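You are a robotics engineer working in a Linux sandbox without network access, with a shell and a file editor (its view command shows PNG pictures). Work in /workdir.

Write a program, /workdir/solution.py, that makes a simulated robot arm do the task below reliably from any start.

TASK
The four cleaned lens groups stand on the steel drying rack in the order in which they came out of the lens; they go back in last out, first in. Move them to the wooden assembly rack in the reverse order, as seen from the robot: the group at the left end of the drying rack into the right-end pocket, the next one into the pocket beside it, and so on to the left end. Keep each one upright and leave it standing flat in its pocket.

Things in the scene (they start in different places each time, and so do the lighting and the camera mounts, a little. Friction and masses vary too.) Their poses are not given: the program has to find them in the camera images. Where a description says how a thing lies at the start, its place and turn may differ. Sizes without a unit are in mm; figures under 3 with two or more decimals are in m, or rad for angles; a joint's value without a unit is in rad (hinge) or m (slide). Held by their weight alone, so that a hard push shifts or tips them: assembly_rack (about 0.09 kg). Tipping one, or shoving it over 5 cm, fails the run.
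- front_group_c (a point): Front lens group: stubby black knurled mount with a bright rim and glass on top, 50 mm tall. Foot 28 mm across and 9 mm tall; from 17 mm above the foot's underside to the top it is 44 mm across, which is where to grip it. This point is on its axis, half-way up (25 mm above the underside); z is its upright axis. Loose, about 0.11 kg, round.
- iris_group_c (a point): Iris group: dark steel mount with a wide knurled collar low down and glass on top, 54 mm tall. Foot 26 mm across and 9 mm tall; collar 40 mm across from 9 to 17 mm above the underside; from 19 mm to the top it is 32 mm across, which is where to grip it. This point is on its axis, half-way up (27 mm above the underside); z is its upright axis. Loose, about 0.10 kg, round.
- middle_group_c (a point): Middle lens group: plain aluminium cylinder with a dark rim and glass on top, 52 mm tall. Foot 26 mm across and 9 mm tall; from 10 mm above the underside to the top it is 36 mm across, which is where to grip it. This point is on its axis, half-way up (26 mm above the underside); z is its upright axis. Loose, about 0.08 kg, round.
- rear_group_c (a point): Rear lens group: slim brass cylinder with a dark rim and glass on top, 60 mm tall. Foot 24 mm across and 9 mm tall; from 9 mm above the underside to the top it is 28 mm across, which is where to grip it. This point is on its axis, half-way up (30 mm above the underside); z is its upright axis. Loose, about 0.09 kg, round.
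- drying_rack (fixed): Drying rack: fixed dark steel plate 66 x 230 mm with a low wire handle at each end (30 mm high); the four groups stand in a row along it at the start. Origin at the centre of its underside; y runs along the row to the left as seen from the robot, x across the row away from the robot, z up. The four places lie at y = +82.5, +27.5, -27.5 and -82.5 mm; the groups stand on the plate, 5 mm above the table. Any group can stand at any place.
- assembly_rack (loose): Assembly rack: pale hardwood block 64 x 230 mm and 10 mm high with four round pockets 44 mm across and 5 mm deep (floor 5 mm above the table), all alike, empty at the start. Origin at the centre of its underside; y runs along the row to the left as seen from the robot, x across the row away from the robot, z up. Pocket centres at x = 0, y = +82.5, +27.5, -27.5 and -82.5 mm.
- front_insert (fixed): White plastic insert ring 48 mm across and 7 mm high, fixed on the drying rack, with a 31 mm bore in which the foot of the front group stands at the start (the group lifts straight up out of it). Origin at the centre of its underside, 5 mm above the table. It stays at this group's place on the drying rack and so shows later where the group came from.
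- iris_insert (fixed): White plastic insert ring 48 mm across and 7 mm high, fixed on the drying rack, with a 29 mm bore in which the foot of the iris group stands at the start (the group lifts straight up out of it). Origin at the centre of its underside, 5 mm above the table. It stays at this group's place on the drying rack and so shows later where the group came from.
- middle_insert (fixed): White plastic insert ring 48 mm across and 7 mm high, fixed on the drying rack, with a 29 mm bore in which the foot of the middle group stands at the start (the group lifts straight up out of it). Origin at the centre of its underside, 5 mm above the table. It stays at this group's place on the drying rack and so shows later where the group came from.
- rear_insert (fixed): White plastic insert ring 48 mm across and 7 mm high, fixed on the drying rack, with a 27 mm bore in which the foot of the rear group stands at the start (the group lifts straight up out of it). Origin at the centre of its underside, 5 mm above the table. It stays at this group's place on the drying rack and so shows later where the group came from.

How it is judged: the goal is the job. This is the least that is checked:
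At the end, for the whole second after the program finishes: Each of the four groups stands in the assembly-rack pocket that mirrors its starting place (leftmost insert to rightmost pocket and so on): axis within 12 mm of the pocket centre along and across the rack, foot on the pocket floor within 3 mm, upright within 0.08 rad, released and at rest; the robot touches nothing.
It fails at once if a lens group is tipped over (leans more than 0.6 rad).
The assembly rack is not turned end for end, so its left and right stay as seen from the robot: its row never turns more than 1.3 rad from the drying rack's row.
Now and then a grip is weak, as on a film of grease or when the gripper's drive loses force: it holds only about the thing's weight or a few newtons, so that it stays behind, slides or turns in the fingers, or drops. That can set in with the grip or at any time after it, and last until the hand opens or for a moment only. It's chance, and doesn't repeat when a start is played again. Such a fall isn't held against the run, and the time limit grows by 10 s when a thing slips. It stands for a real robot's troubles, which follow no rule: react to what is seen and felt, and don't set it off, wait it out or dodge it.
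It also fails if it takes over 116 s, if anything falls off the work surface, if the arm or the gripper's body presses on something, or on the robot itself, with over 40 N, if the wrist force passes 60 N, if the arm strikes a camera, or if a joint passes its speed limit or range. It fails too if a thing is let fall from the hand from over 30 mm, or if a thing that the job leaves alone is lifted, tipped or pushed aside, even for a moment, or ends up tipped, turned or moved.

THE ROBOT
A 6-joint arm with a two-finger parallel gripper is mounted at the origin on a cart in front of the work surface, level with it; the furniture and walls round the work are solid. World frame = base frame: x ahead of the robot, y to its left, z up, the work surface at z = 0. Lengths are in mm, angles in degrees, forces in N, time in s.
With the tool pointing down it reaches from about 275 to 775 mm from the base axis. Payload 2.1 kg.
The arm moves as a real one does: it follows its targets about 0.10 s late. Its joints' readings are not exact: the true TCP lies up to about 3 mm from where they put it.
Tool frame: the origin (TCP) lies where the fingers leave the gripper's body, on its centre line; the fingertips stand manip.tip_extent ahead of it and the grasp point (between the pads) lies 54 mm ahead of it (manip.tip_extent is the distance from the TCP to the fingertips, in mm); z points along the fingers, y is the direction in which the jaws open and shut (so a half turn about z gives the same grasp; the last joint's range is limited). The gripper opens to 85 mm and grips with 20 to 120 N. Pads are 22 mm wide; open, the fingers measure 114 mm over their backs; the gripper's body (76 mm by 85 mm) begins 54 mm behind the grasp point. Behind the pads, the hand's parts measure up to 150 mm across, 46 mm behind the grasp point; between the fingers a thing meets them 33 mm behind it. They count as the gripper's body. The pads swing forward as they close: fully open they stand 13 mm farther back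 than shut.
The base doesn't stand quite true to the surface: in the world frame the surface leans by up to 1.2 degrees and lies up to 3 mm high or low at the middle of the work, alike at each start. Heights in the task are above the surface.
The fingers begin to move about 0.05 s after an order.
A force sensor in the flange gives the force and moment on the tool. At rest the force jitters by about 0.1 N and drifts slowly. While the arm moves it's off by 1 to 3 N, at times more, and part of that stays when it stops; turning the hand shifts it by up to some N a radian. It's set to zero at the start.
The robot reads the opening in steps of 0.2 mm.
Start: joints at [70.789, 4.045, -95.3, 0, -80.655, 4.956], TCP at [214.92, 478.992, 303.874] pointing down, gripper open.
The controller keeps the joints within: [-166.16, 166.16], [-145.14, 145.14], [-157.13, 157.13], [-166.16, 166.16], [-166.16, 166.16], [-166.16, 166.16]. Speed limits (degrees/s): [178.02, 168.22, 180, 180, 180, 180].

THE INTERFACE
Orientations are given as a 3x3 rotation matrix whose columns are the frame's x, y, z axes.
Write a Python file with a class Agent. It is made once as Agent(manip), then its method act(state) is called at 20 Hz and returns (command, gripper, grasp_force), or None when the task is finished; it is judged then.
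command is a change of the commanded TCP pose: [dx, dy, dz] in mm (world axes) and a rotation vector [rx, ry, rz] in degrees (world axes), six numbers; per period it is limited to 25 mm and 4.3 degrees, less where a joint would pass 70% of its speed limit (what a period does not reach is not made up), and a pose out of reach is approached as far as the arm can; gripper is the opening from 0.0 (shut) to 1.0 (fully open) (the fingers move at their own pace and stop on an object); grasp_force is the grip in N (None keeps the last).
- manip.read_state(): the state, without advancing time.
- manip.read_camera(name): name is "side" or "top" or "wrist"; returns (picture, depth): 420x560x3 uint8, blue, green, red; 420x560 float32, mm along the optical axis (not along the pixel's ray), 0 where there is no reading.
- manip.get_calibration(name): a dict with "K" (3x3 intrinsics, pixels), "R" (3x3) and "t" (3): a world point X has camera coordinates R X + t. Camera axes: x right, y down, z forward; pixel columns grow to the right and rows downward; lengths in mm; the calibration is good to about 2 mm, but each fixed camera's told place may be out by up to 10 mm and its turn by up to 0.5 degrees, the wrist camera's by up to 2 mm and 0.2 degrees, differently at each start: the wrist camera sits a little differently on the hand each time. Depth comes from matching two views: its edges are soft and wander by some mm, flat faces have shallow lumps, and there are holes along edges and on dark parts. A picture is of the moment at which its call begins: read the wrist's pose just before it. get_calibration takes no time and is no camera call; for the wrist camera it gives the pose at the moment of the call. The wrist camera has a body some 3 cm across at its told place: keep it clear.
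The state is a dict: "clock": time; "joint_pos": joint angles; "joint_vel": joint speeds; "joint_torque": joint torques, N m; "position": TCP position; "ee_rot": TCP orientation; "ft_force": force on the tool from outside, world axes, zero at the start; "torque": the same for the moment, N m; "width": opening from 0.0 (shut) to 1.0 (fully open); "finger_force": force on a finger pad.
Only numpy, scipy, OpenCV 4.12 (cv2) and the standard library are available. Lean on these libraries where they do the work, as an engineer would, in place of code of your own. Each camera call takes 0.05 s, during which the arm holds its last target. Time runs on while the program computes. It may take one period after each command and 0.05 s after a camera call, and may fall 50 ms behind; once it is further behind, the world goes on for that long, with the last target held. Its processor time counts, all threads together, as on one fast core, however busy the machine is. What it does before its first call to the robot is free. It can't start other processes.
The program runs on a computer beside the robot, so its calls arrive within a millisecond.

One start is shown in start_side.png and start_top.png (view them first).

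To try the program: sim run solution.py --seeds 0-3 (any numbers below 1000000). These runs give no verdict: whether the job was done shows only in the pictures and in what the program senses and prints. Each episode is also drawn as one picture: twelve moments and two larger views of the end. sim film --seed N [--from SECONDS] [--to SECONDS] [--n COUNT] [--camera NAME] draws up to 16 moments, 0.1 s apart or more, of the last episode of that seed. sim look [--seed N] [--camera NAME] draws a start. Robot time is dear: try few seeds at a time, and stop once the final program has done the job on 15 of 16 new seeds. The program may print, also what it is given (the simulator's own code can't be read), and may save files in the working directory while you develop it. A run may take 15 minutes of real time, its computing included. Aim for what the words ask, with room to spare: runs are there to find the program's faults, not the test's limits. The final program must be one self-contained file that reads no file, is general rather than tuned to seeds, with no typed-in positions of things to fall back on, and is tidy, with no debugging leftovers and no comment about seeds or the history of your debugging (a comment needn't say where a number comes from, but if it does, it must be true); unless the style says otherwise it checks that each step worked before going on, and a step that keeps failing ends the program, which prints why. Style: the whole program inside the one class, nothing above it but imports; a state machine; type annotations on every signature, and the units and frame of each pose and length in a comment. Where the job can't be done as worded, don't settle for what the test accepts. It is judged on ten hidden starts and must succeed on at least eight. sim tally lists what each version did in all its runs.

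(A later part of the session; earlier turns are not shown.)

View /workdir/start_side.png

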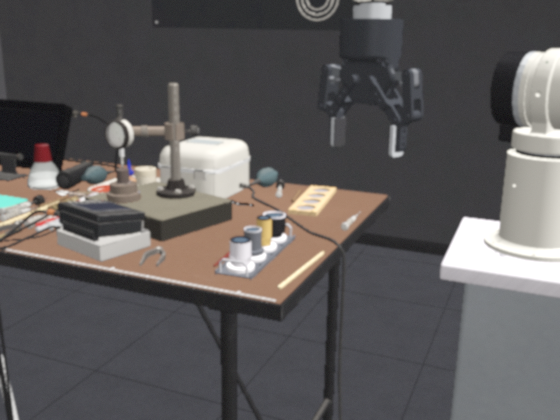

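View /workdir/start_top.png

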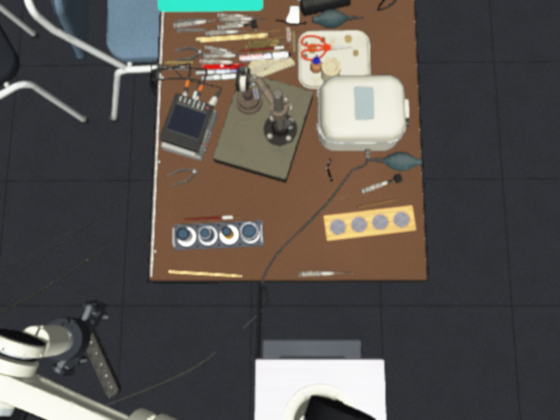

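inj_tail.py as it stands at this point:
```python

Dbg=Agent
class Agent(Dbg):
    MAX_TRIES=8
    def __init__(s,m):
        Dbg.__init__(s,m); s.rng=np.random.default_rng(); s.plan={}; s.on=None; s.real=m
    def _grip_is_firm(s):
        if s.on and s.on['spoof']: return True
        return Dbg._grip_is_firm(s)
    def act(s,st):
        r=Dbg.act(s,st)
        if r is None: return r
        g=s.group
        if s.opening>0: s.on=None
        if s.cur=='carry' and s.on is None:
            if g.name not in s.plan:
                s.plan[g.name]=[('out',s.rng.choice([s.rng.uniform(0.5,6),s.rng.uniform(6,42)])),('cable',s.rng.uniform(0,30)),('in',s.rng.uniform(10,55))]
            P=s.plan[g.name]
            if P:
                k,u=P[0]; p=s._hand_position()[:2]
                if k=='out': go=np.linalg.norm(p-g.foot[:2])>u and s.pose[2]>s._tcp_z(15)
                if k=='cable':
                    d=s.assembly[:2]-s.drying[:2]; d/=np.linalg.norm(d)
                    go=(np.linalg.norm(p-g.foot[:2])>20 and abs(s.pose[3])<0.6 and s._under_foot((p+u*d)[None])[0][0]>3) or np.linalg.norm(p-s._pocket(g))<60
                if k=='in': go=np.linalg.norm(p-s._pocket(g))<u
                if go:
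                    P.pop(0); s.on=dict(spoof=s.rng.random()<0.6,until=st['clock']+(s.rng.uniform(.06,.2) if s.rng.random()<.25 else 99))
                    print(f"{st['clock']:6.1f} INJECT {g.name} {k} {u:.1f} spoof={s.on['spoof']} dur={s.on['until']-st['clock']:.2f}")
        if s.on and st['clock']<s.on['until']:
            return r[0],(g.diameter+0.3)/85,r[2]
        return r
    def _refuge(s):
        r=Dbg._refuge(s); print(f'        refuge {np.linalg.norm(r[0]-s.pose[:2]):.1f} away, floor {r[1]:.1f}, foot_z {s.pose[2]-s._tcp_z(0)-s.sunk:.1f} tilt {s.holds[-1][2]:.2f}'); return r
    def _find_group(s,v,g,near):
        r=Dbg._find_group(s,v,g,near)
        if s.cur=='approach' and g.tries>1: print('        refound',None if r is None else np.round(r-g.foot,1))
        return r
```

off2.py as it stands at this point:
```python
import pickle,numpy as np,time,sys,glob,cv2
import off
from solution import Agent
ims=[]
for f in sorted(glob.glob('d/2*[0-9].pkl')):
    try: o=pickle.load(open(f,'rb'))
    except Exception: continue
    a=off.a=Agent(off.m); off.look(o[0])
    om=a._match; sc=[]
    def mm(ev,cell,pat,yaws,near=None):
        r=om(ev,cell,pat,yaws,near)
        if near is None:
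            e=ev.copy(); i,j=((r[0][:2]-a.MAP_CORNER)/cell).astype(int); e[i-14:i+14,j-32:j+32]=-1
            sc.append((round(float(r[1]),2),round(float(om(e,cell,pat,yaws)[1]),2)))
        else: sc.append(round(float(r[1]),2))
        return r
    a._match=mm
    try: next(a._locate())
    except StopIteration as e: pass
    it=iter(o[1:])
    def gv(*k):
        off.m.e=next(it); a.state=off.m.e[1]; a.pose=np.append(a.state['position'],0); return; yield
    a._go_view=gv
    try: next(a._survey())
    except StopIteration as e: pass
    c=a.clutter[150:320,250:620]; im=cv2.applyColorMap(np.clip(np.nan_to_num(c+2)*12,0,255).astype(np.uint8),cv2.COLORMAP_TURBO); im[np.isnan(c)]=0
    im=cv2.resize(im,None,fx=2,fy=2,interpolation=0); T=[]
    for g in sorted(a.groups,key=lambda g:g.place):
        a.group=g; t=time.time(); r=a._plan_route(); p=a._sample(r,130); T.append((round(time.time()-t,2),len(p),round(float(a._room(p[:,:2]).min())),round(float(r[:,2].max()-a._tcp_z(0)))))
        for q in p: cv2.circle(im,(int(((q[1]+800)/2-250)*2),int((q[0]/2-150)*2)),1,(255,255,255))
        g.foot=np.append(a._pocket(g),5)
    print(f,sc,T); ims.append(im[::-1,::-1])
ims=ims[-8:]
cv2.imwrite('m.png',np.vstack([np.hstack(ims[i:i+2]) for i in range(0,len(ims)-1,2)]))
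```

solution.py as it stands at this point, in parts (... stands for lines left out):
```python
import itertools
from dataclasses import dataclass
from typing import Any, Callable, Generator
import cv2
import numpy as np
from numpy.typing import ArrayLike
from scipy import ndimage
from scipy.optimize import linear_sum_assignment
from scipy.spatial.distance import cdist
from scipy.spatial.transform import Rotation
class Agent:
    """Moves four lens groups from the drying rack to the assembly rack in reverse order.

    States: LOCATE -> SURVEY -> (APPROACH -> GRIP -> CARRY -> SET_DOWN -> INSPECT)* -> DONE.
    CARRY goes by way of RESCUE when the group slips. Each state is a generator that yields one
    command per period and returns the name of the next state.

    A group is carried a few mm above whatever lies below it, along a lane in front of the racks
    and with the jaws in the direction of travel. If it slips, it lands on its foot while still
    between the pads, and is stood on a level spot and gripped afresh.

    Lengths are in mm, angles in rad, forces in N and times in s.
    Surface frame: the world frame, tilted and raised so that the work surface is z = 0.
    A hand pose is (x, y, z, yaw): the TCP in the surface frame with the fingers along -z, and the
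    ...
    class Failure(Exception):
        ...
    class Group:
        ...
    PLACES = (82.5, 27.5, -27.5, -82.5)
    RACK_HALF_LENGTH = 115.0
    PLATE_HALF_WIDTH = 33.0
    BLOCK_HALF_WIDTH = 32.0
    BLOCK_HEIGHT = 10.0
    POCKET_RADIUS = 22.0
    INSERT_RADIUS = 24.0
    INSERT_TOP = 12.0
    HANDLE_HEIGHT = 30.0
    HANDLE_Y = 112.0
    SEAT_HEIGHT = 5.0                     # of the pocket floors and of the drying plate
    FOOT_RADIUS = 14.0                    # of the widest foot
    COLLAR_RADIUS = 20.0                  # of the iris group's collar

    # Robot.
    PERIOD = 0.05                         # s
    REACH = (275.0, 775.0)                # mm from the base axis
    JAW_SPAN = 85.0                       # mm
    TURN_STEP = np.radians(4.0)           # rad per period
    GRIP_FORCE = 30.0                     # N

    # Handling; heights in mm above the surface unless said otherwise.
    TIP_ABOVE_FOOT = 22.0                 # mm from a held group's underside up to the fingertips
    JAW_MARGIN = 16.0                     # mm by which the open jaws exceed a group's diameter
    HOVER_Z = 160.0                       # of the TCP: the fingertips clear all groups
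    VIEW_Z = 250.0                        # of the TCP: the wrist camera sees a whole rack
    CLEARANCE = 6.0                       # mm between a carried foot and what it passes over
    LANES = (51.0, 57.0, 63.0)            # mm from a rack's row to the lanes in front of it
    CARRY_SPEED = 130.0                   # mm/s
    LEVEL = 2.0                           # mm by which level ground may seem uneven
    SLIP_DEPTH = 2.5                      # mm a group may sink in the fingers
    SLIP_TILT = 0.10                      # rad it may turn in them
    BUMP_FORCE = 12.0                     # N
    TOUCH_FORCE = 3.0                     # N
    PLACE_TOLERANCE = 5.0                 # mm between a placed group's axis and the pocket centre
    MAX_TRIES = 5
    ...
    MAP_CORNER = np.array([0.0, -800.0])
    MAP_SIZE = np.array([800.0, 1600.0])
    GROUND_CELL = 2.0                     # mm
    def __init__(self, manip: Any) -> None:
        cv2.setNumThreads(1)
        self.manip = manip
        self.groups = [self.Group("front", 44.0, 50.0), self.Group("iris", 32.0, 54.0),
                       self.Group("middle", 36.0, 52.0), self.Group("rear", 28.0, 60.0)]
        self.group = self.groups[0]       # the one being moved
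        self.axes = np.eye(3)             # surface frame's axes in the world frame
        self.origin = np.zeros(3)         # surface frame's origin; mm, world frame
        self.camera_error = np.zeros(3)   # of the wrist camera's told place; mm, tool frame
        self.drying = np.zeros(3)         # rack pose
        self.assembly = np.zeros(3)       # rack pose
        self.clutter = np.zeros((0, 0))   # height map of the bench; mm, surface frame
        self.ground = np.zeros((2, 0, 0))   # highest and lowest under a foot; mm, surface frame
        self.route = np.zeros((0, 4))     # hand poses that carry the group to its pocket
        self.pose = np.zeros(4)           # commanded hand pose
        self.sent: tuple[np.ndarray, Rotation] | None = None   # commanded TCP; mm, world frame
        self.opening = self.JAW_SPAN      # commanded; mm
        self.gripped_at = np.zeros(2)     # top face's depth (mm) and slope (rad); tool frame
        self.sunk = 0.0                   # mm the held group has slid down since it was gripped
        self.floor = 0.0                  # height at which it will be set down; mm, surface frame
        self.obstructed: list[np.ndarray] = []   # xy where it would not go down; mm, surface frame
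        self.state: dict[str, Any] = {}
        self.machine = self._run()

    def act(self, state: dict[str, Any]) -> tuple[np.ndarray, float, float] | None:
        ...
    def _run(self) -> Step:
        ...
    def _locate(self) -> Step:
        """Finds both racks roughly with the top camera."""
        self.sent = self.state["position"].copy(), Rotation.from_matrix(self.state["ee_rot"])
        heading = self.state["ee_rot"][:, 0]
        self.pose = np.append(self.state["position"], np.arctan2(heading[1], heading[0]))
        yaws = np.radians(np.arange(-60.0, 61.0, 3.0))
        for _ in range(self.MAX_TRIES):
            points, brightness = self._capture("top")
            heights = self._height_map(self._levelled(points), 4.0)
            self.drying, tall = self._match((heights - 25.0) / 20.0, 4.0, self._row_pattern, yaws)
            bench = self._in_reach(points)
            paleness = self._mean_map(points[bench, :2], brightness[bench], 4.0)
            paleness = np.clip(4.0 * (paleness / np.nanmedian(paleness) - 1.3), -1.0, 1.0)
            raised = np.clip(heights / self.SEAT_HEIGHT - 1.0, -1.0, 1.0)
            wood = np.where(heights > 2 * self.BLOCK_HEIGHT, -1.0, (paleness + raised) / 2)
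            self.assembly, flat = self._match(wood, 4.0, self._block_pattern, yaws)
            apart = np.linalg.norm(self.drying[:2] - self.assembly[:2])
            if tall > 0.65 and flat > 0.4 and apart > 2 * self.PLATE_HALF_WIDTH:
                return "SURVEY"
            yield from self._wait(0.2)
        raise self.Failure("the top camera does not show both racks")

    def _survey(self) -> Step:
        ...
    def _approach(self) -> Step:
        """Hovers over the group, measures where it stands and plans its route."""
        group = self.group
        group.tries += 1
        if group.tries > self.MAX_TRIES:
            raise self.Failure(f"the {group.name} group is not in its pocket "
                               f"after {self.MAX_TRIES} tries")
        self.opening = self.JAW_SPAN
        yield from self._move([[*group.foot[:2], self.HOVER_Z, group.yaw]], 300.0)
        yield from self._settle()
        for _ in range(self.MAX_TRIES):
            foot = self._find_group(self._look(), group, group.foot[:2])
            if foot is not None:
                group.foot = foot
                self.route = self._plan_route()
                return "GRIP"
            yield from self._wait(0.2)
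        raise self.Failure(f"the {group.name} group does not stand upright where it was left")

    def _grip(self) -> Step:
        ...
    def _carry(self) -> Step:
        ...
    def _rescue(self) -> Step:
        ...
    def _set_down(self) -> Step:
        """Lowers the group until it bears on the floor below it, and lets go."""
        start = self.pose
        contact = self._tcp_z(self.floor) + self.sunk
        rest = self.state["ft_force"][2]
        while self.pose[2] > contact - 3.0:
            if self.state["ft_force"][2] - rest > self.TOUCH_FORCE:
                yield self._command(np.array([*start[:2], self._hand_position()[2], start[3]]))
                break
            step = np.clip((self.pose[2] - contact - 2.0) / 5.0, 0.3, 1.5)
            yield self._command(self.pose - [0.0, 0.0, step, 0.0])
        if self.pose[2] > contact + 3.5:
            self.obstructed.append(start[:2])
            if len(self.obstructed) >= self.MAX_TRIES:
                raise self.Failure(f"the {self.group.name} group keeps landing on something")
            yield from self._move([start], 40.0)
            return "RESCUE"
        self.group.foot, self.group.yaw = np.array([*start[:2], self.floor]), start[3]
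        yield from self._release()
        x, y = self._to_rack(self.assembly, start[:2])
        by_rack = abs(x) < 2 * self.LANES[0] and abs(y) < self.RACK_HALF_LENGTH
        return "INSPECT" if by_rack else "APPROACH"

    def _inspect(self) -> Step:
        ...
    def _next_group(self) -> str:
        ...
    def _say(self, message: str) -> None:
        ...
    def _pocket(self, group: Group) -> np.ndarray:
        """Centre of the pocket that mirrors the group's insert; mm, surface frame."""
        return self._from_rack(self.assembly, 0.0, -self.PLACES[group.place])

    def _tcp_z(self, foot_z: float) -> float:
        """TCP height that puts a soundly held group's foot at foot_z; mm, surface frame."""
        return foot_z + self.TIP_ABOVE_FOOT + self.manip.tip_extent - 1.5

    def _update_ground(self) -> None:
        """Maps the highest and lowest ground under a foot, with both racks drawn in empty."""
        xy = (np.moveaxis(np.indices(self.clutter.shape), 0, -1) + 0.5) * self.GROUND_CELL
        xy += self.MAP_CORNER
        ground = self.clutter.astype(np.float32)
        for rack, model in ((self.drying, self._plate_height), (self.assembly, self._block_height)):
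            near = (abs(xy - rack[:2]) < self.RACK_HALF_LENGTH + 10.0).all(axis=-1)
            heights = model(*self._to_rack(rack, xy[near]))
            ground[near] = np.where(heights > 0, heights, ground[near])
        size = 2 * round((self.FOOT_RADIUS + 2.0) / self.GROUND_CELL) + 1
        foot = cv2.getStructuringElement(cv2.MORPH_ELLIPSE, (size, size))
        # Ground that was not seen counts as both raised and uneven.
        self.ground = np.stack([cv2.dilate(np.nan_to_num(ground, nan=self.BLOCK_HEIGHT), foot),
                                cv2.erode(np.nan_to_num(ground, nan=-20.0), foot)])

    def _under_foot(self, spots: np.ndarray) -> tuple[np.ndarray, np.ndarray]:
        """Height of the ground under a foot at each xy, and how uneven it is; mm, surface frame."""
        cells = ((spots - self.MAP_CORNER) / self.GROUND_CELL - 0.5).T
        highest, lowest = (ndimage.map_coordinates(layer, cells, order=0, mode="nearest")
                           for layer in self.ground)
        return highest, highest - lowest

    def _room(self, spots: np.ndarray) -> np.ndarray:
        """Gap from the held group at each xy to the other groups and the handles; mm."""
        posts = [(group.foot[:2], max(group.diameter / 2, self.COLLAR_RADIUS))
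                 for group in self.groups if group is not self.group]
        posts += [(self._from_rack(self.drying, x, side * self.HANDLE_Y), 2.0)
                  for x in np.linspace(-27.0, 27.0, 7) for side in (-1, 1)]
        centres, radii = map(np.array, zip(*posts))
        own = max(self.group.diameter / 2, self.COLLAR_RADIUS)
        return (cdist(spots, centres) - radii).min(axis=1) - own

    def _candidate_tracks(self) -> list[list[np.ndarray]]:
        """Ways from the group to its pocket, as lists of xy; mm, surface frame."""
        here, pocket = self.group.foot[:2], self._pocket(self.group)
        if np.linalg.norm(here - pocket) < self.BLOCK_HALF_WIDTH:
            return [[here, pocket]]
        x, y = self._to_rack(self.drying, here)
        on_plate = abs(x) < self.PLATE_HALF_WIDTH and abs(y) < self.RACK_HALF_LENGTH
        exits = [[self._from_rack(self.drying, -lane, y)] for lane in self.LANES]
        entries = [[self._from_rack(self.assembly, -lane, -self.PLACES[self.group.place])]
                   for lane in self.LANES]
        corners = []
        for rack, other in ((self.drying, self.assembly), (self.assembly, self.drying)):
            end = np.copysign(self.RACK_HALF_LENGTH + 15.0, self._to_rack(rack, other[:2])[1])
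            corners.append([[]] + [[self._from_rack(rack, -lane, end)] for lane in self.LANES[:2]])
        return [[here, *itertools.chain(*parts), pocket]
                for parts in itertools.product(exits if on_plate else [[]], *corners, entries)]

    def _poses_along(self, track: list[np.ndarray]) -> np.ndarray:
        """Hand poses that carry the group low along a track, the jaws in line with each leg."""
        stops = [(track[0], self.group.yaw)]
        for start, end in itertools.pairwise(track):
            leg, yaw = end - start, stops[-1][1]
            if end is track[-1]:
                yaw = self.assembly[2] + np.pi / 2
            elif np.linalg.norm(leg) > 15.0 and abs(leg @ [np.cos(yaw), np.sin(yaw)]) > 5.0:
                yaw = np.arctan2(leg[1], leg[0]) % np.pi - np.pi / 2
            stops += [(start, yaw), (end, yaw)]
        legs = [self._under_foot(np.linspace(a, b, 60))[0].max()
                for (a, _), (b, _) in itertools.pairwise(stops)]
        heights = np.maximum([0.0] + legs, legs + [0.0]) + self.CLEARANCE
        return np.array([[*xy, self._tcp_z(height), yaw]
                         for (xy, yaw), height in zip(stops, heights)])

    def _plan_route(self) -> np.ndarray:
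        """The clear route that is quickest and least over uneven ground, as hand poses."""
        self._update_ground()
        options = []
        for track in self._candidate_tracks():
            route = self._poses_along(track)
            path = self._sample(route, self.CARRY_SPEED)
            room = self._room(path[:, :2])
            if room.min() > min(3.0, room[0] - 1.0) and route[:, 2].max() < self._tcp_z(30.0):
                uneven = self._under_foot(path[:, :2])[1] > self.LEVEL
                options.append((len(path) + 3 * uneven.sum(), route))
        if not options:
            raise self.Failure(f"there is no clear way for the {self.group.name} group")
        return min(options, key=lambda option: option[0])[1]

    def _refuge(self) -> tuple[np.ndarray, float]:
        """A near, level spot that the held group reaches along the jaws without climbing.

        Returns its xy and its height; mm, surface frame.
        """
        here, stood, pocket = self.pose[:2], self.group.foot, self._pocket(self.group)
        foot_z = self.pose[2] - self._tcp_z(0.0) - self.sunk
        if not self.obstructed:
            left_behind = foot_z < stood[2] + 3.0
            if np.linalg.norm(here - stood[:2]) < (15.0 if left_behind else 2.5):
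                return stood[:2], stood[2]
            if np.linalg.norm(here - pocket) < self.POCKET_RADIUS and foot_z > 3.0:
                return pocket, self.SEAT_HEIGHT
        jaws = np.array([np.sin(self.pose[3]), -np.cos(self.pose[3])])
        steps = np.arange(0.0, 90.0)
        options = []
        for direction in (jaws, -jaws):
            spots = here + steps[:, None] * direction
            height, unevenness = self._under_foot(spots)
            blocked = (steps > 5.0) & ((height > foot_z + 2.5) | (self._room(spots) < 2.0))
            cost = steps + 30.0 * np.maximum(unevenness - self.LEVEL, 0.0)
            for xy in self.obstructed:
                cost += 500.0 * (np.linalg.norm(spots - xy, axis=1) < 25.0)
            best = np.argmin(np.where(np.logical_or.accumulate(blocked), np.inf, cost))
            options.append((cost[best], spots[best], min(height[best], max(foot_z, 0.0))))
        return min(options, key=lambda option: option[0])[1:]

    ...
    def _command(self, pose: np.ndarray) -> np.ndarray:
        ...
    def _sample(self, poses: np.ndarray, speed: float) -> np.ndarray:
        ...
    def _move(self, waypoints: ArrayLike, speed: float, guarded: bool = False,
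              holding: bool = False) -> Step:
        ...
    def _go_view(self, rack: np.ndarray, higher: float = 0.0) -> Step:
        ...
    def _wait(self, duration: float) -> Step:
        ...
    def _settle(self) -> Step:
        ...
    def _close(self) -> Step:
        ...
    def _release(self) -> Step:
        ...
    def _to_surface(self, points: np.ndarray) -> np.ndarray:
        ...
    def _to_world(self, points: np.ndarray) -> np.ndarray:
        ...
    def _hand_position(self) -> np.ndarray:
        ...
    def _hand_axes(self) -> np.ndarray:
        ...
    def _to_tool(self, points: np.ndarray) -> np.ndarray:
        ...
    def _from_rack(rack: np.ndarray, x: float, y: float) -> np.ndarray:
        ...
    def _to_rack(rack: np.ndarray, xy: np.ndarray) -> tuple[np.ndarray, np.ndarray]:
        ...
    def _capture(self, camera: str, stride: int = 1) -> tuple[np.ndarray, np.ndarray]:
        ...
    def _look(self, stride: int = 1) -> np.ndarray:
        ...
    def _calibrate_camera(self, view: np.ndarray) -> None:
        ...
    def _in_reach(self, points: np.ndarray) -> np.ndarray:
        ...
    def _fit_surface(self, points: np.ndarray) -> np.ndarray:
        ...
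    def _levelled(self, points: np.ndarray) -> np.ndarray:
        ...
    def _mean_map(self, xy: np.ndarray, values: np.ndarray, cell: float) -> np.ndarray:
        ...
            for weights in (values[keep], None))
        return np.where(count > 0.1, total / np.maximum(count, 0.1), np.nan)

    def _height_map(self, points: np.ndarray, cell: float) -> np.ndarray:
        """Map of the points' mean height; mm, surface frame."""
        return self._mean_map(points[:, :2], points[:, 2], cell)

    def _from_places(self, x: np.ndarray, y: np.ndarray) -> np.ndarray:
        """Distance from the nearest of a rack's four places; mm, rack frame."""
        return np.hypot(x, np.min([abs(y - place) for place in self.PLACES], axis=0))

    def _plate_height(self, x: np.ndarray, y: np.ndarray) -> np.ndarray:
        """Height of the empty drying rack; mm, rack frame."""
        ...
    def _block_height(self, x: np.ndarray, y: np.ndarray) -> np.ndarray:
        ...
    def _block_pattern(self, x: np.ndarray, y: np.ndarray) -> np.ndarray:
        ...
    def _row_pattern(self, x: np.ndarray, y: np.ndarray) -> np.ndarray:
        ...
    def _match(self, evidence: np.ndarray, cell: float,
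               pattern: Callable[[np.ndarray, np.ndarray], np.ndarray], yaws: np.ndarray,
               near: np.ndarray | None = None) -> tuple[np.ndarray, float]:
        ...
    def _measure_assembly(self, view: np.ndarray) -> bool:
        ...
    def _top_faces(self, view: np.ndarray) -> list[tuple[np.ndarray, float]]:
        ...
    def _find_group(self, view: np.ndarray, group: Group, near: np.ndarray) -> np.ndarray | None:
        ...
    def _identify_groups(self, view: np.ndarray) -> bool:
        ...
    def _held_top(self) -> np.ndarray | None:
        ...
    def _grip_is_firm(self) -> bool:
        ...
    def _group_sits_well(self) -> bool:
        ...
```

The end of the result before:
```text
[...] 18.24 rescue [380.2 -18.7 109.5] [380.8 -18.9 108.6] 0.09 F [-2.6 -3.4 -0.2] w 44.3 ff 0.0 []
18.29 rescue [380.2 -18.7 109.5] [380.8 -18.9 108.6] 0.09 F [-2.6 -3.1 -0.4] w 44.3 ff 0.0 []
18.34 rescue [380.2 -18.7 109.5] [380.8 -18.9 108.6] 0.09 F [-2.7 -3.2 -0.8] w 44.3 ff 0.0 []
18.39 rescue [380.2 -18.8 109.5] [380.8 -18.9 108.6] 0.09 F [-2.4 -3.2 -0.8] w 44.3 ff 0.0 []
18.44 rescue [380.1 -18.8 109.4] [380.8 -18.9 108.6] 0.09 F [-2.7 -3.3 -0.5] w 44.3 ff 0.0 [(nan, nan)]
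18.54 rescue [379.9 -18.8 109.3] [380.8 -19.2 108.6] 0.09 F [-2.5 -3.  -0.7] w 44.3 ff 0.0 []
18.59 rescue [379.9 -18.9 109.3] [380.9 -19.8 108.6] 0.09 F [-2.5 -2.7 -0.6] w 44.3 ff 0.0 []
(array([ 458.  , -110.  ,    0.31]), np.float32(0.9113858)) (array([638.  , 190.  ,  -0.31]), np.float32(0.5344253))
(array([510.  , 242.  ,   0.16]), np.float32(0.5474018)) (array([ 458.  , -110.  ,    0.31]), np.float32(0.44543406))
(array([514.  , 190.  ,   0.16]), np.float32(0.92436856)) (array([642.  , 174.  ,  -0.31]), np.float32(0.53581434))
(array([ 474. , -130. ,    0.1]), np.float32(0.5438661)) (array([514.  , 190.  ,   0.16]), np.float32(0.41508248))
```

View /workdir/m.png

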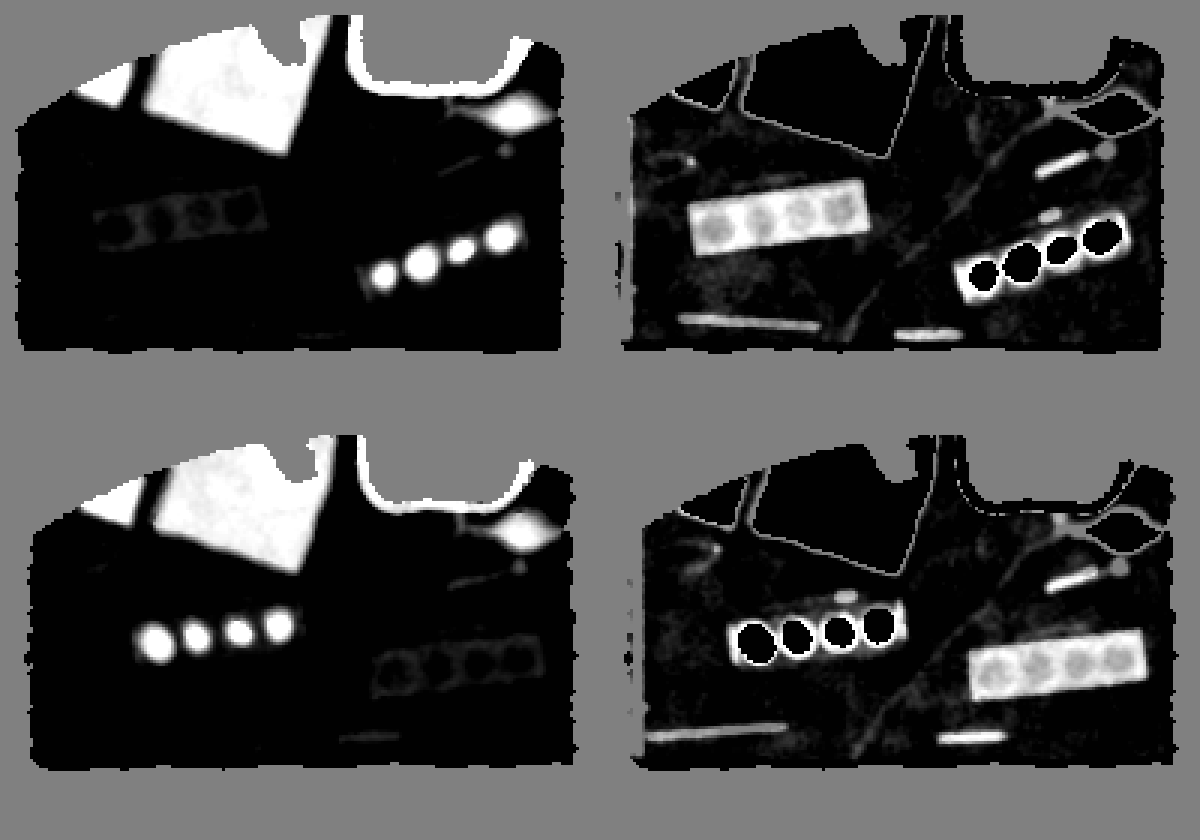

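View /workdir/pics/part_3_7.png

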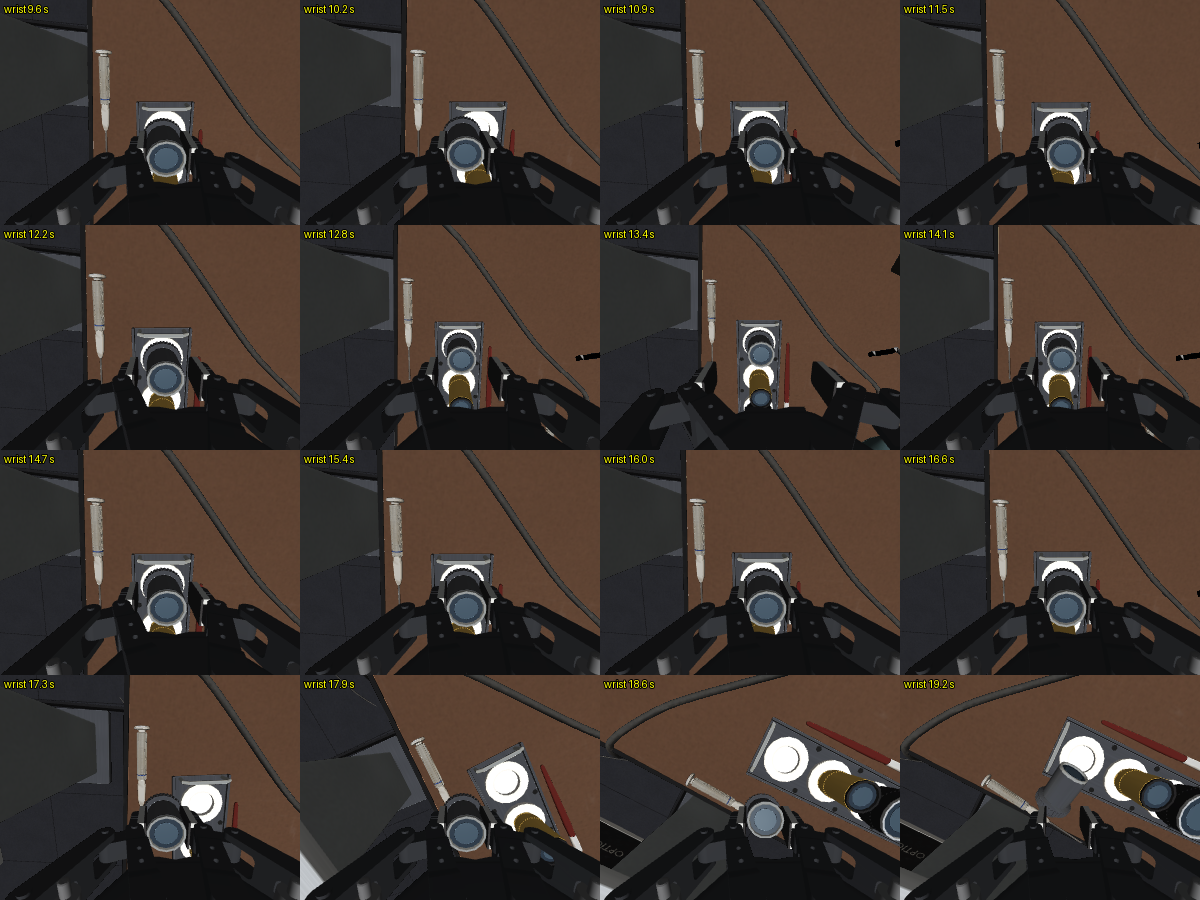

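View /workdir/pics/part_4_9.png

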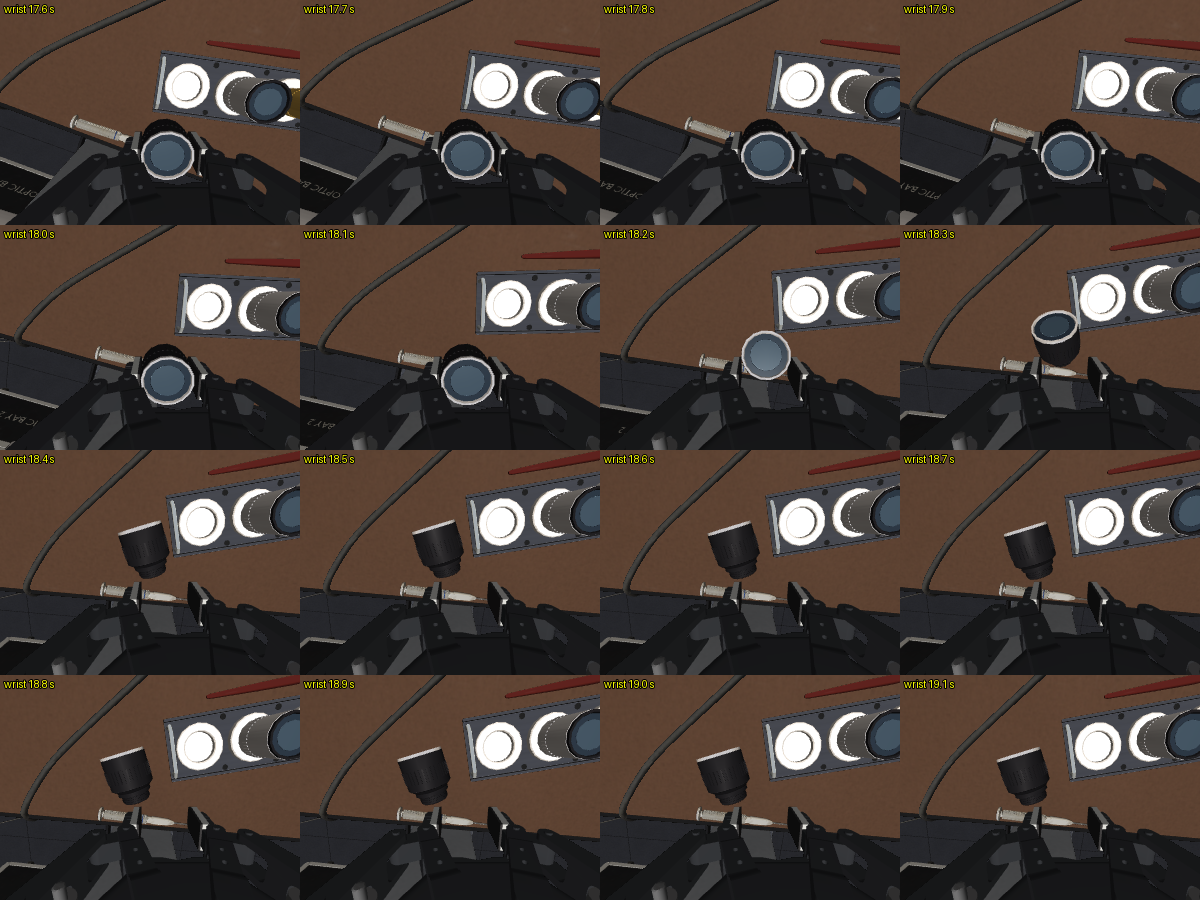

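```bash
cd /workdir; python3 - <<'E'
s=open('solution.py').read()
def cut(a,b,new):
    global s
    i=s.index(a); j=s.index(b,i); s=s[:i]+new+s[j:]
def rep(a,b):
    global s
    assert s.count(a)==1,a
    s=s.replace(a,b)
rep('''            wood = np.where(heights > 2 * self.BLOCK_HEIGHT, -1.0, (paleness + raised) / 2)
''','''            other = (heights > 2 * self.BLOCK_HEIGHT) | self._covered(self.drying, 4.0, 5.0)
            wood = np.where(other, -1.0, (paleness + raised) / 2)
''')
rep('''            apart = np.linalg.norm(self.drying[:2] - self.assembly[:2])
''','')
rep(" and apart > 2 * self.PLATE_HALF_WIDTH","")
rep("    def _from_places(",'''    def _cell_centres(self, cell: float) -> np.ndarray:
        """xy of every cell of a map; mm, surface frame."""
        indices = np.indices((self.MAP_SIZE / cell).astype(int))
        return self.MAP_CORNER + (np.moveaxis(indices, 0, -1) + 0.5) * cell

    def _covered(self, rack: np.ndarray, cell: float, margin: float) -> np.ndarray:
        """Map of the cells within a margin (mm) of a rack standing at a rack pose."""
        x, y = self._to_rack(rack, self._cell_centres(cell))
        return (abs(x) < self.PLATE_HALF_WIDTH + margin) & (abs(y) < self.RACK_HALF_LENGTH + margin)

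    def _from_places(''')
cut("    def _update_ground(","    def _poses_along(",'''    def _update_ground(self) -> None:
        """Maps the ground under a foot, with both racks drawn in empty, and the tall clutter."""
        xy = self._cell_centres(self.GROUND_CELL)
        ground = self.clutter.astype(np.float32)
        tall = ground > self.HANDLE_HEIGHT
        for rack, model in ((self.drying, self._plate_height), (self.assembly, self._block_height)):
            near = self._covered(rack, self.GROUND_CELL, 20.0)
            heights = model(*self._to_rack(rack, xy[near]))
            ground[near] = np.where(heights > 0, heights, ground[near])
            tall &= ~near
        size = 2 * round((self.FOOT_RADIUS + 2.0) / self.GROUND_CELL) + 1
        foot = cv2.getStructuringElement(cv2.MORPH_ELLIPSE, (size, size))
        # Ground that was not seen counts as both raised and uneven.
        self.highest = cv2.dilate(np.nan_to_num(ground, nan=self.BLOCK_HEIGHT), foot)
        self.unevenness = self.highest - cv2.erode(np.nan_to_num(ground, nan=-20.0), foot)
        self.openness = self.GROUND_CELL * cv2.distanceTransform(np.uint8(~tall), cv2.DIST_L2, 5)

    def _at(self, layer: np.ndarray, spots: np.ndarray) -> np.ndarray:
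        """A ground map's value at each xy; mm, surface frame."""
        cells = (spots - self.MAP_CORNER) / self.GROUND_CELL - 0.5
        return ndimage.map_coordinates(layer, cells.T, order=0, mode="nearest")

    def _room(self, spots: np.ndarray) -> np.ndarray:
        """Gap to other groups, handles and tall clutter when held at each xy; mm, surface frame."""
        posts = [(group.foot[:2], max(group.diameter / 2, self.COLLAR_RADIUS))
                 for group in self.groups if group is not self.group]
        posts += [(self._from_rack(self.drying, x, side * self.HANDLE_Y), 2.0)
                  for x in np.linspace(-26.0, 26.0, 7) for side in (-1, 1)]
        centres, radii = map(np.array, zip(*posts))
        own = max(self.group.diameter / 2, self.COLLAR_RADIUS)
        return np.minimum((cdist(spots, centres) - radii).min(axis=1) - own,
                          self._at(self.openness, spots) - self.FINGER_SWEEP)

    def _ways_out(self, rack: np.ndarray, y: float, other: np.ndarray) -> list[list[np.ndarray]]:
        """Ways from a rack's place y into a lane and on towards the other rack pose.

        Each is a list of xy; mm, surface frame.
        """
        end = np.copysign(self.RACK_HALF_LENGTH + 15.0, self._to_rack(rack, other[:2])[1])
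        ways = []
        for lane in self.LANES:
            turn = self._from_rack(rack, lane, y)
            ways += [[turn], [turn, self._from_rack(rack, lane, end)]]
        return ways

    def _candidate_tracks(self) -> list[list[np.ndarray]]:
        """Ways from the group to its pocket, each a list of xy; mm, surface frame."""
        here, pocket = self.group.foot[:2], self._pocket(self.group)
        if np.linalg.norm(here - pocket) < self.BLOCK_HALF_WIDTH:
            return [[here, pocket]]
        x, y = self._to_rack(self.drying, here)
        exits = self._ways_out(self.drying, y, self.assembly)
        if abs(x) > self.PLATE_HALF_WIDTH or abs(y) > self.RACK_HALF_LENGTH:
            exits += [[]] + [way[1:] for way in exits if len(way) > 1]
        entries = self._ways_out(self.assembly, -self.PLACES[self.group.place], self.drying)
        return [[here, *leave, *enter[::-1], pocket] for leave in exits for enter in entries]

''')
rep("self._under_foot(np.linspace(a, b, 60))[0].max()","self._at(self.highest, np.linspace(a, b, 60)).max()")
cut("            if room.min() > min(3.0","        if not options:",'''            if room.min() > min(5.0, room[0] - 1.0) and route[:, 2].max() < self._tcp_z(30.0):
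                uneven = self._at(self.unevenness, path[:, :2]) > self.LEVEL
                options.append((len(path) + 4 * uneven.sum(), route))
''')
rep("height, unevenness = self._under_foot(spots)","height, unevenness = self._at(self.highest, spots), self._at(self.unevenness, spots)")
rep("    LANES = (51.0, 57.0, 63.0)            # mm from a rack's row to the lanes in front of it\n",
    "    LANES = (-51.0, -57.0, -63.0, 57.0, 72.0)   # x of the lanes beside a rack; mm, rack frame\n")
rep("abs(x) < 2 * self.LANES[0]","abs(x) < max(self.LANES) + 10.0")
rep("    TURN_STEP =","    FINGER_SWEEP = 48.0                   # mm from the tool's axis to the open fingers' corners\n    TURN_STEP =")
cut("        self.ground = np.zeros","        self.route",'''        self.highest = np.zeros((0, 0))   # map of the ground's top under a foot; mm, surface frame
        self.unevenness = np.zeros((0, 0))   # map of its range of heights under a foot; mm
        self.openness = np.zeros((0, 0))  # map of the distance to tall clutter; mm
''')
rep("along a lane in front of the racks","along a lane beside the racks")
open('solution.py','w').write(s)
s=open('inj_tail.py').read()
s=s.replace("s._under_foot((p+u*d)[None])[0][0]>3","s._at(s.highest,(p+u*d)[None])[0]>3")
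open('inj_tail.py','w').write(s)
E
sed -i 's/ims=ims\[-8:\]/ims=ims[:2]+ims[-6:]/' off2.py; python3 off2.py
```

View /workdir/m.png

```text
d/214430332.pkl [(0.91, 0.53), (0.55, 0.19), 0.8, 0.82] [(0.06, 97, 8, 18), (0.06, 114, 13, 18), (0.06, 131, 12, 18), (0.05, 150, 8, 18)]
d/214888181.pkl [(0.9, 0.54), (0.54, 0.2), 0.81, 0.82] [(0.07, 120, 6, 18), (0.06, 135, 9, 18), (0.07, 156, 9, 18), (0.07, 173, 7, 18)]
d/214888189.pkl [(0.9, 0.54), (0.53, 0.2), 0.8, 0.83] [(0.06, 156, 8, 18), (0.05, 139, 11, 18), (0.06, 123, 13, 18), (0.06, 106, 8, 18)]
d/214888409.pkl [(0.92, 0.52), (0.56, 0.2), 0.81, 0.83] [(0.06, 152, 8, 18), (0.06, 136, 15, 18), (0.06, 121, 14, 18), (0.05, 108, 5, 18)]
d/214888608.pkl [(0.87, 0.53), (0.55, 0.2), 0.79, 0.82] [(0.06, 116, 8, 18), (0.06, 126, 9, 18), (0.06, 150, 9, 18), (0.06, 165, 6, 18)]
d/215202373.pkl [(0.92, 0.54), (0.54, 0.19), 0.78, 0.8] [(0.06, 153, 5, 18), (0.06, 138, 13, 18), (0.06, 125, 15, 18), (0.06, 115, 7, 18)]
d/215202431.pkl [(0.91, 0.55), (0.54, 0.19), 0.82, 0.83] [(0.06, 110, 8, 18), (0.06, 128, 13, 18), (0.06, 144, 13, 18), (0.06, 161, 8, 18)]
d/215758030.pkl [(0.91, 0.55), (0.54, 0.19), 0.82, 0.83] [(0.06, 110, 8, 18), (0.06, 126, 13, 18), (0.06, 144, 12, 18), (0.06, 161, 8, 18)]
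d/215758462.pkl [(0.92, 0.54), (0.5, 0.19), 0.81, 0.83] [(0.05, 116, 6, 18), (0.06, 132, 13, 18), (0.06, 148, 15, 18), (0.06, 164, 8, 18)]
```

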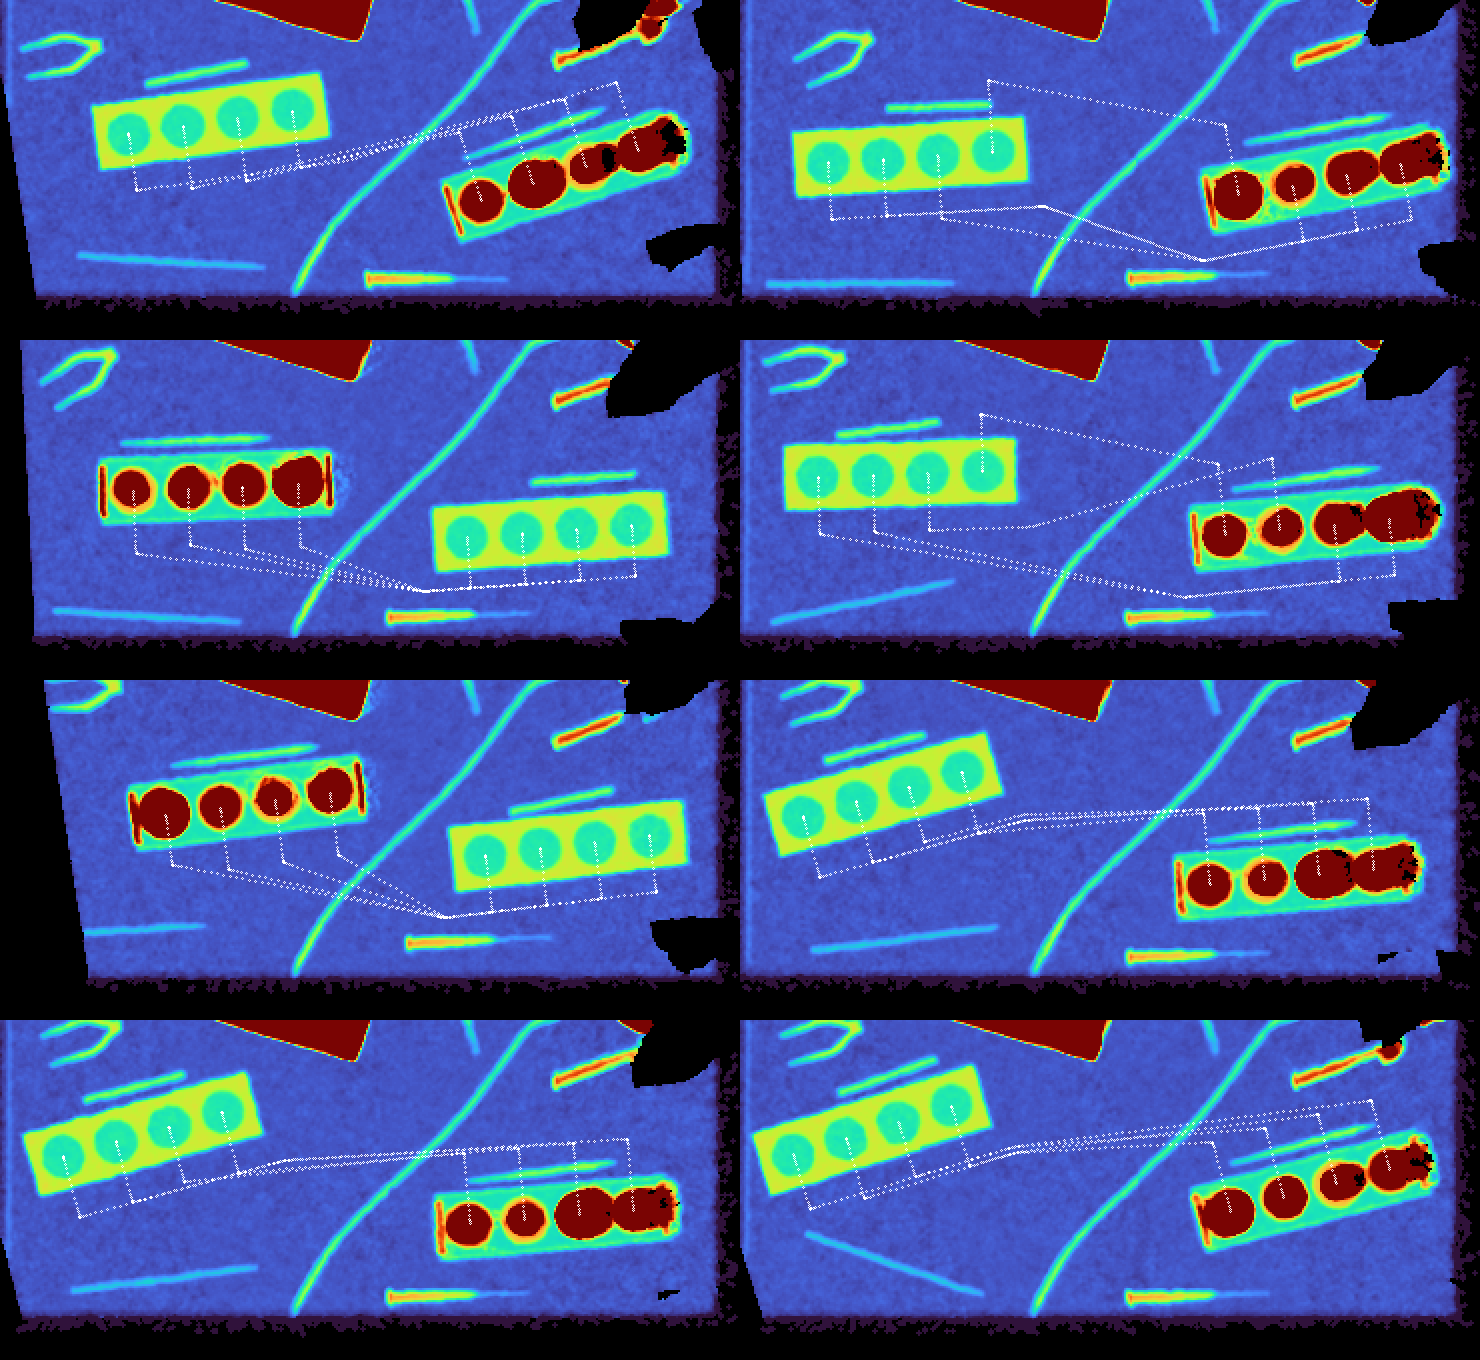

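```bash
cd /workdir; python3 - <<'E'
s=open('solution.py').read()
def cut(a,b,new):
    global s
    i=s.index(a); j=s.index(b,i); s=s[:i]+new+s[j:]
def rep(a,b):
    global s
    assert s.count(a)==1,a
    s=s.replace(a,b)
rep('''        return np.minimum((cdist(spots, centres) - radii).min(axis=1) - own,
                          self._at(self.openness, spots) - self.FINGER_SWEEP)
''','''        return (cdist(spots, centres) - radii).min(axis=1) - own
''')
rep("Gap to other groups, handles and tall clutter when held at each xy; mm, surface frame.","The held group's gap to the others and to the handles at each xy; mm, surface frame.")
cut("            path = self._sample(route, self.CARRY_SPEED)","        if not options:",'''            path = self._sample(route, self.CARRY_SPEED)[:, :2]
            room, openness = self._room(path), self._at(self.openness, path)
            # No more clearance is asked of the way than its ends have.
            if (room.min() > min(5.0, room[0] - 1.0)
                    and openness.min() > min(self.HAND_RADIUS, *openness[[0, -1]] - 5.0)
                    and route[:, 2].max() < self._tcp_z(self.HANDLE_HEIGHT)):
                uneven = self._at(self.unevenness, path) > self.LEVEL
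                options.append((len(path) + 4 * uneven.sum(), route))
''')
rep("    FINGER_SWEEP = 48.0                   # mm from the tool's axis to the open fingers' corners\n","    HAND_RADIUS = 85.0                    # mm round the tool's axis, wrist camera included\n")
open('solution.py','w').write(s)
E
python3 off2.py | cut -c1-170; cat solution.py dbg_tail.py inj_tail.py > inj.py; sim run inj.py --seeds 7,9,10
```

```text
d/214430332.pkl [(0.91, 0.53), (0.55, 0.19), 0.8, 0.82] [(0.06, 97, 8, 18), (0.05, 114, 13, 18), (0.06, 131, 12, 18), (0.05, 146, 8, 18)]
d/214888181.pkl [(0.9, 0.54), (0.54, 0.2), 0.81, 0.82] [(0.06, 103, 6, 18), (0.07, 135, 9, 18), (0.06, 156, 9, 18), (0.06, 173, 7, 18)]
d/214888189.pkl [(0.9, 0.54), (0.53, 0.2), 0.8, 0.83] [(0.05, 156, 8, 18), (0.05, 139, 11, 18), (0.05, 123, 13, 18), (0.06, 106, 8, 18)]
d/214888409.pkl [(0.92, 0.52), (0.56, 0.2), 0.81, 0.83] [(0.06, 152, 8, 18), (0.06, 136, 15, 18), (0.06, 121, 14, 18), (0.06, 108, 5, 18)]
d/214888608.pkl [(0.87, 0.53), (0.55, 0.2), 0.79, 0.82] [(0.06, 103, 8, 18), (0.06, 126, 9, 18), (0.06, 150, 9, 18), (0.06, 165, 6, 18)]
d/215202373.pkl [(0.92, 0.54), (0.54, 0.19), 0.78, 0.8] [(0.06, 153, 5, 18), (0.06, 138, 13, 18), (0.05, 125, 15, 18), (0.05, 115, 7, 18)]
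d/215202431.pkl [(0.91, 0.55), (0.54, 0.19), 0.82, 0.83] [(0.05, 110, 8, 18), (0.06, 128, 13, 18), (0.06, 144, 13, 18), (0.05, 161, 8, 18)]
d/215758030.pkl [(0.91, 0.55), (0.54, 0.19), 0.82, 0.83] [(0.06, 110, 8, 18), (0.05, 126, 13, 18), (0.06, 144, 12, 18), (0.06, 161, 8, 18)]
d/215758462.pkl [(0.92, 0.54), (0.5, 0.19), 0.81, 0.83] [(0.05, 116, 6, 18), (0.06, 132, 13, 18), (0.06, 148, 15, 18), (0.06, 164, 8, 18)]
seed 7: ran (94.69 s, 0.84 s of it while the program computed)
  peaks (forces smoothed over 0.04 s; joint_speed as a share of its limit): {'wrist_N': 12.66, 'joint_speed': 0.37}
  printed:
       [survey 0.0-5.0] dF [2.9 4.  2.7] dry [ 442.2  -112.09    0.09] asm [525.5   297.5     0.271] camerr -0.35 front2 iris0 middle3 rear1
      10.1 INJECT iris out 33.3 spoof=False dur=0.09
      10.5 s  carrying the iris group broken off: it sank 9.2 mm, finger force 32 N
            refuge 4.0 away, floor 1.3, foot_z 8.8 tilt 0.01
            refound [ 0.1  0.1 -2.5]
      19.5 INJECT iris cable 13.3 spoof=True dur=99.00
      20.0 s  carrying the iris group broken off: it sank 3.2 mm, finger force 0 N
            refuge 24.0 away, floor 0.9, foot_z 9.5 tilt -0.02
            refound [-5.2  0.2 -2. ]
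      30.9 INJECT iris in 53.8 spoof=False dur=99.00
      31.3 s  carrying the iris group broken off: it sank 6.0 mm, finger force 0 N
            refuge 17.0 away, floor 1.0, foot_z 10.0 tilt 0.01
            refound [ 0.2  0.3 -1.5]
      44.3 s  iris group: 1.3 mm from its pocket's centre, -0.9 mm above its floor
      49.8 INJECT rear out 34.0 spoof=True dur=99.00
      50.3 s  carrying the rear group broken off: it sank 10.7 mm, finger force 0 N
            refuge 9.0 away, floor 1.1, foot_z 7.3 tilt -0.00
      52.0 s  carrying the rear group broken off: it sank 10.9 mm, finger force 3 N
            refuge 26.0 away, floor 0.3, foot_z 7.0 tilt 0.00
            refound [-0.1  0.7 -1.7]
      61.4 INJECT rear cable 16.8 spoof=True dur=0.17
      61.8 s  carrying the rear group broken off: it sank 14.4 mm, finger force 30 N
            refuge 4.0 away, floor 0.0, foot_z -1.7 tilt 0.00
            refound [ 0.8 -0.4 -1.3]
      66.5 s  no proper hold on the rear group: finger force 10 N
            refound [-0.2 -0.4 -0. ]
      77.2 INJECT rear in 25.7 spoof=True dur=99.00
      77.7 s  carrying the rear group broken off: it sank 11.4 mm, finger force 0 N
            refuge 2.0 away, floor 5.0, foot_z 4.6 tilt -0.01
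      81.0 s  rear group: 0.4 mm from its pocket's centre, -0.9 mm above its floor
      86.7 INJECT front out 31.5 spoof=False dur=99.00
      87.1 s  carrying the front group broken off: it sank 10.6 mm, finger force 1 N
            refuge 18.0 away, floor 0.5, foot_z 7.4 tilt -0.00
            refound None
            refound None
            refound None
            refound None
            refound None
            refound None
            refound None
            refound None
      93.4 s  stopped in APPROACH: the front group does not stand upright where it was left
    tag 216186037
seed 9: ran (16.87 s, 0.32 s of it while the program computed)
  peaks (forces smoothed over 0.04 s; joint_speed as a share of its limit): {'wrist_N': 3.57, 'joint_speed': 0.35}
  printed:
       [survey 0.0-5.0] dF [2.9 4.9 2.6] dry [ 468.81 -130.31    0.26] asm [529.5   307.5     0.297] camerr 0.94 front0 iris3 middle1 rear2
      10.3 INJECT front out 29.5 spoof=False dur=99.00
      10.7 s  carrying the front group broken off: it sank 7.7 mm, finger force 0 N
            refuge 7.0 away, floor 1.0, foot_z 10.3 tilt 0.35
            refound None
            refound None
            refound None
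            refound None
            refound None
            refound None
            refound None
            refound None
      15.6 s  stopped in APPROACH: the front group does not stand upright where it was left
    tag 216185866
seed 10: stopped at 83.14 s: the program stopped with an error, or used up its computing time (83.14 s, 0.94 s of it while the program computed)
  peaks (forces smoothed over 0.04 s; joint_speed as a share of its limit): {'wrist_N': 6.9, 'joint_speed': 0.37}
  printed:
    Traceback (most recent call last):
      File "/workdir/inj.py", line 806, in act
        r=Dbg.act(s,st)
      File "/workdir/inj.py", line 792, in act
        r=Base.act(s,st)
      File "/workdir/inj.py", line 119, in act
        command = next(self.machine, None)
      File "/workdir/inj.py", line 133, in _run
        name = yield from states[name]()
               ^^^^^^^^^^^^^^^^^^^^^^^^^
      File "/workdir/inj.py", line 783, in w
        H=np.array([x[1:] for x in s.holds[h:]])-s.gripped_at; ex=f'sink/tilt {np.round(np.nanmin(H,0),2)} {np.round(np.nanmax(H,0),2)} foot z {s.pose[2]-s._tcp_z(0):.1f}'
          ~~~~~~~~~~~~~~~~~~~~~~~~~~~~~~~~~~~~~~^~~~~~~~~~~~~
    ValueError: operands could not be broadcast together with shapes (0,) (2,) 
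       [survey 0.0-6.2] dF [2.6 5.2 2.5] dry [507.33 307.12   0.06] asm [ 482.5   -147.5      0.279] camerr -0.94 front2 iris1 middle3 rear0
      10.7 INJECT rear out 0.6 spoof=True dur=99.00
      11.2 s  carrying the rear group broken off: it sank 7.2 mm, finger force 0 N
            refuge 31.0 away, floor 0.9, foot_z 10.8 tilt 0.01
            refound [ 0.6  0.5 -1.6]
      22.5 INJECT rear cable 21.7 spoof=False dur=99.00
      22.9 s  carrying the rear group broken off: it sank 14.7 mm, finger force 0 N
            refuge 2.0 away, floor 0.0, foot_z -0.8 tilt -0.00
            refound [ 0.6 -0.2 -0.5]
      35.8 INJECT rear in 40.7 spoof=True dur=99.00
      36.3 s  carrying the rear group broken off: it sank 6.6 mm, finger force 0 N
            refuge 13.2 away, floor 5.0, foot_z 9.4 tilt -0.01
      39.9 s  rear group: 0.2 mm from its pocket's centre, -0.8 mm above its floor
      46.2 INJECT iris out 19.9 spoof=False dur=99.00
      46.6 s  carrying the iris group broken off: it sank 11.9 mm, finger force 1 N
            refuge 5.0 away, floor 1.3, foot_z 6.1 tilt 0.00
            refound [ 0.5  0.1 -2. ]
      57.6 INJECT iris cable 23.9 spoof=False dur=99.00
      58.0 s  carrying the iris group broken off: it sank 15.0 mm, finger force 0 N
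            refuge 3.0 away, floor 0.0, foot_z -1.0 tilt 0.00
            refound [ 0.7 -0.3 -0.6]
      63.0 s  no proper hold on the iris group: finger force 5 N
            refound [ 0.1 -0.3 -0.1]
      74.5 INJECT iris in 34.9 spoof=False dur=99.00
      74.9 s  carrying the iris group broken off: it sank 6.6 mm, finger force 1 N
            refuge 14.0 away, floor 5.0, foot_z 9.4 tilt 0.01
      78.5 s  iris group: 1.0 mm from its pocket's centre, -0.7 mm above its floor
seed 7 drawn, picture: /workdir/pics/film_17_7.png
seed 9 drawn, picture: /workdir/pics/film_17_9.png
seed 10 drawn, picture: /workdir/pics/film_17_10.png
3 run
```

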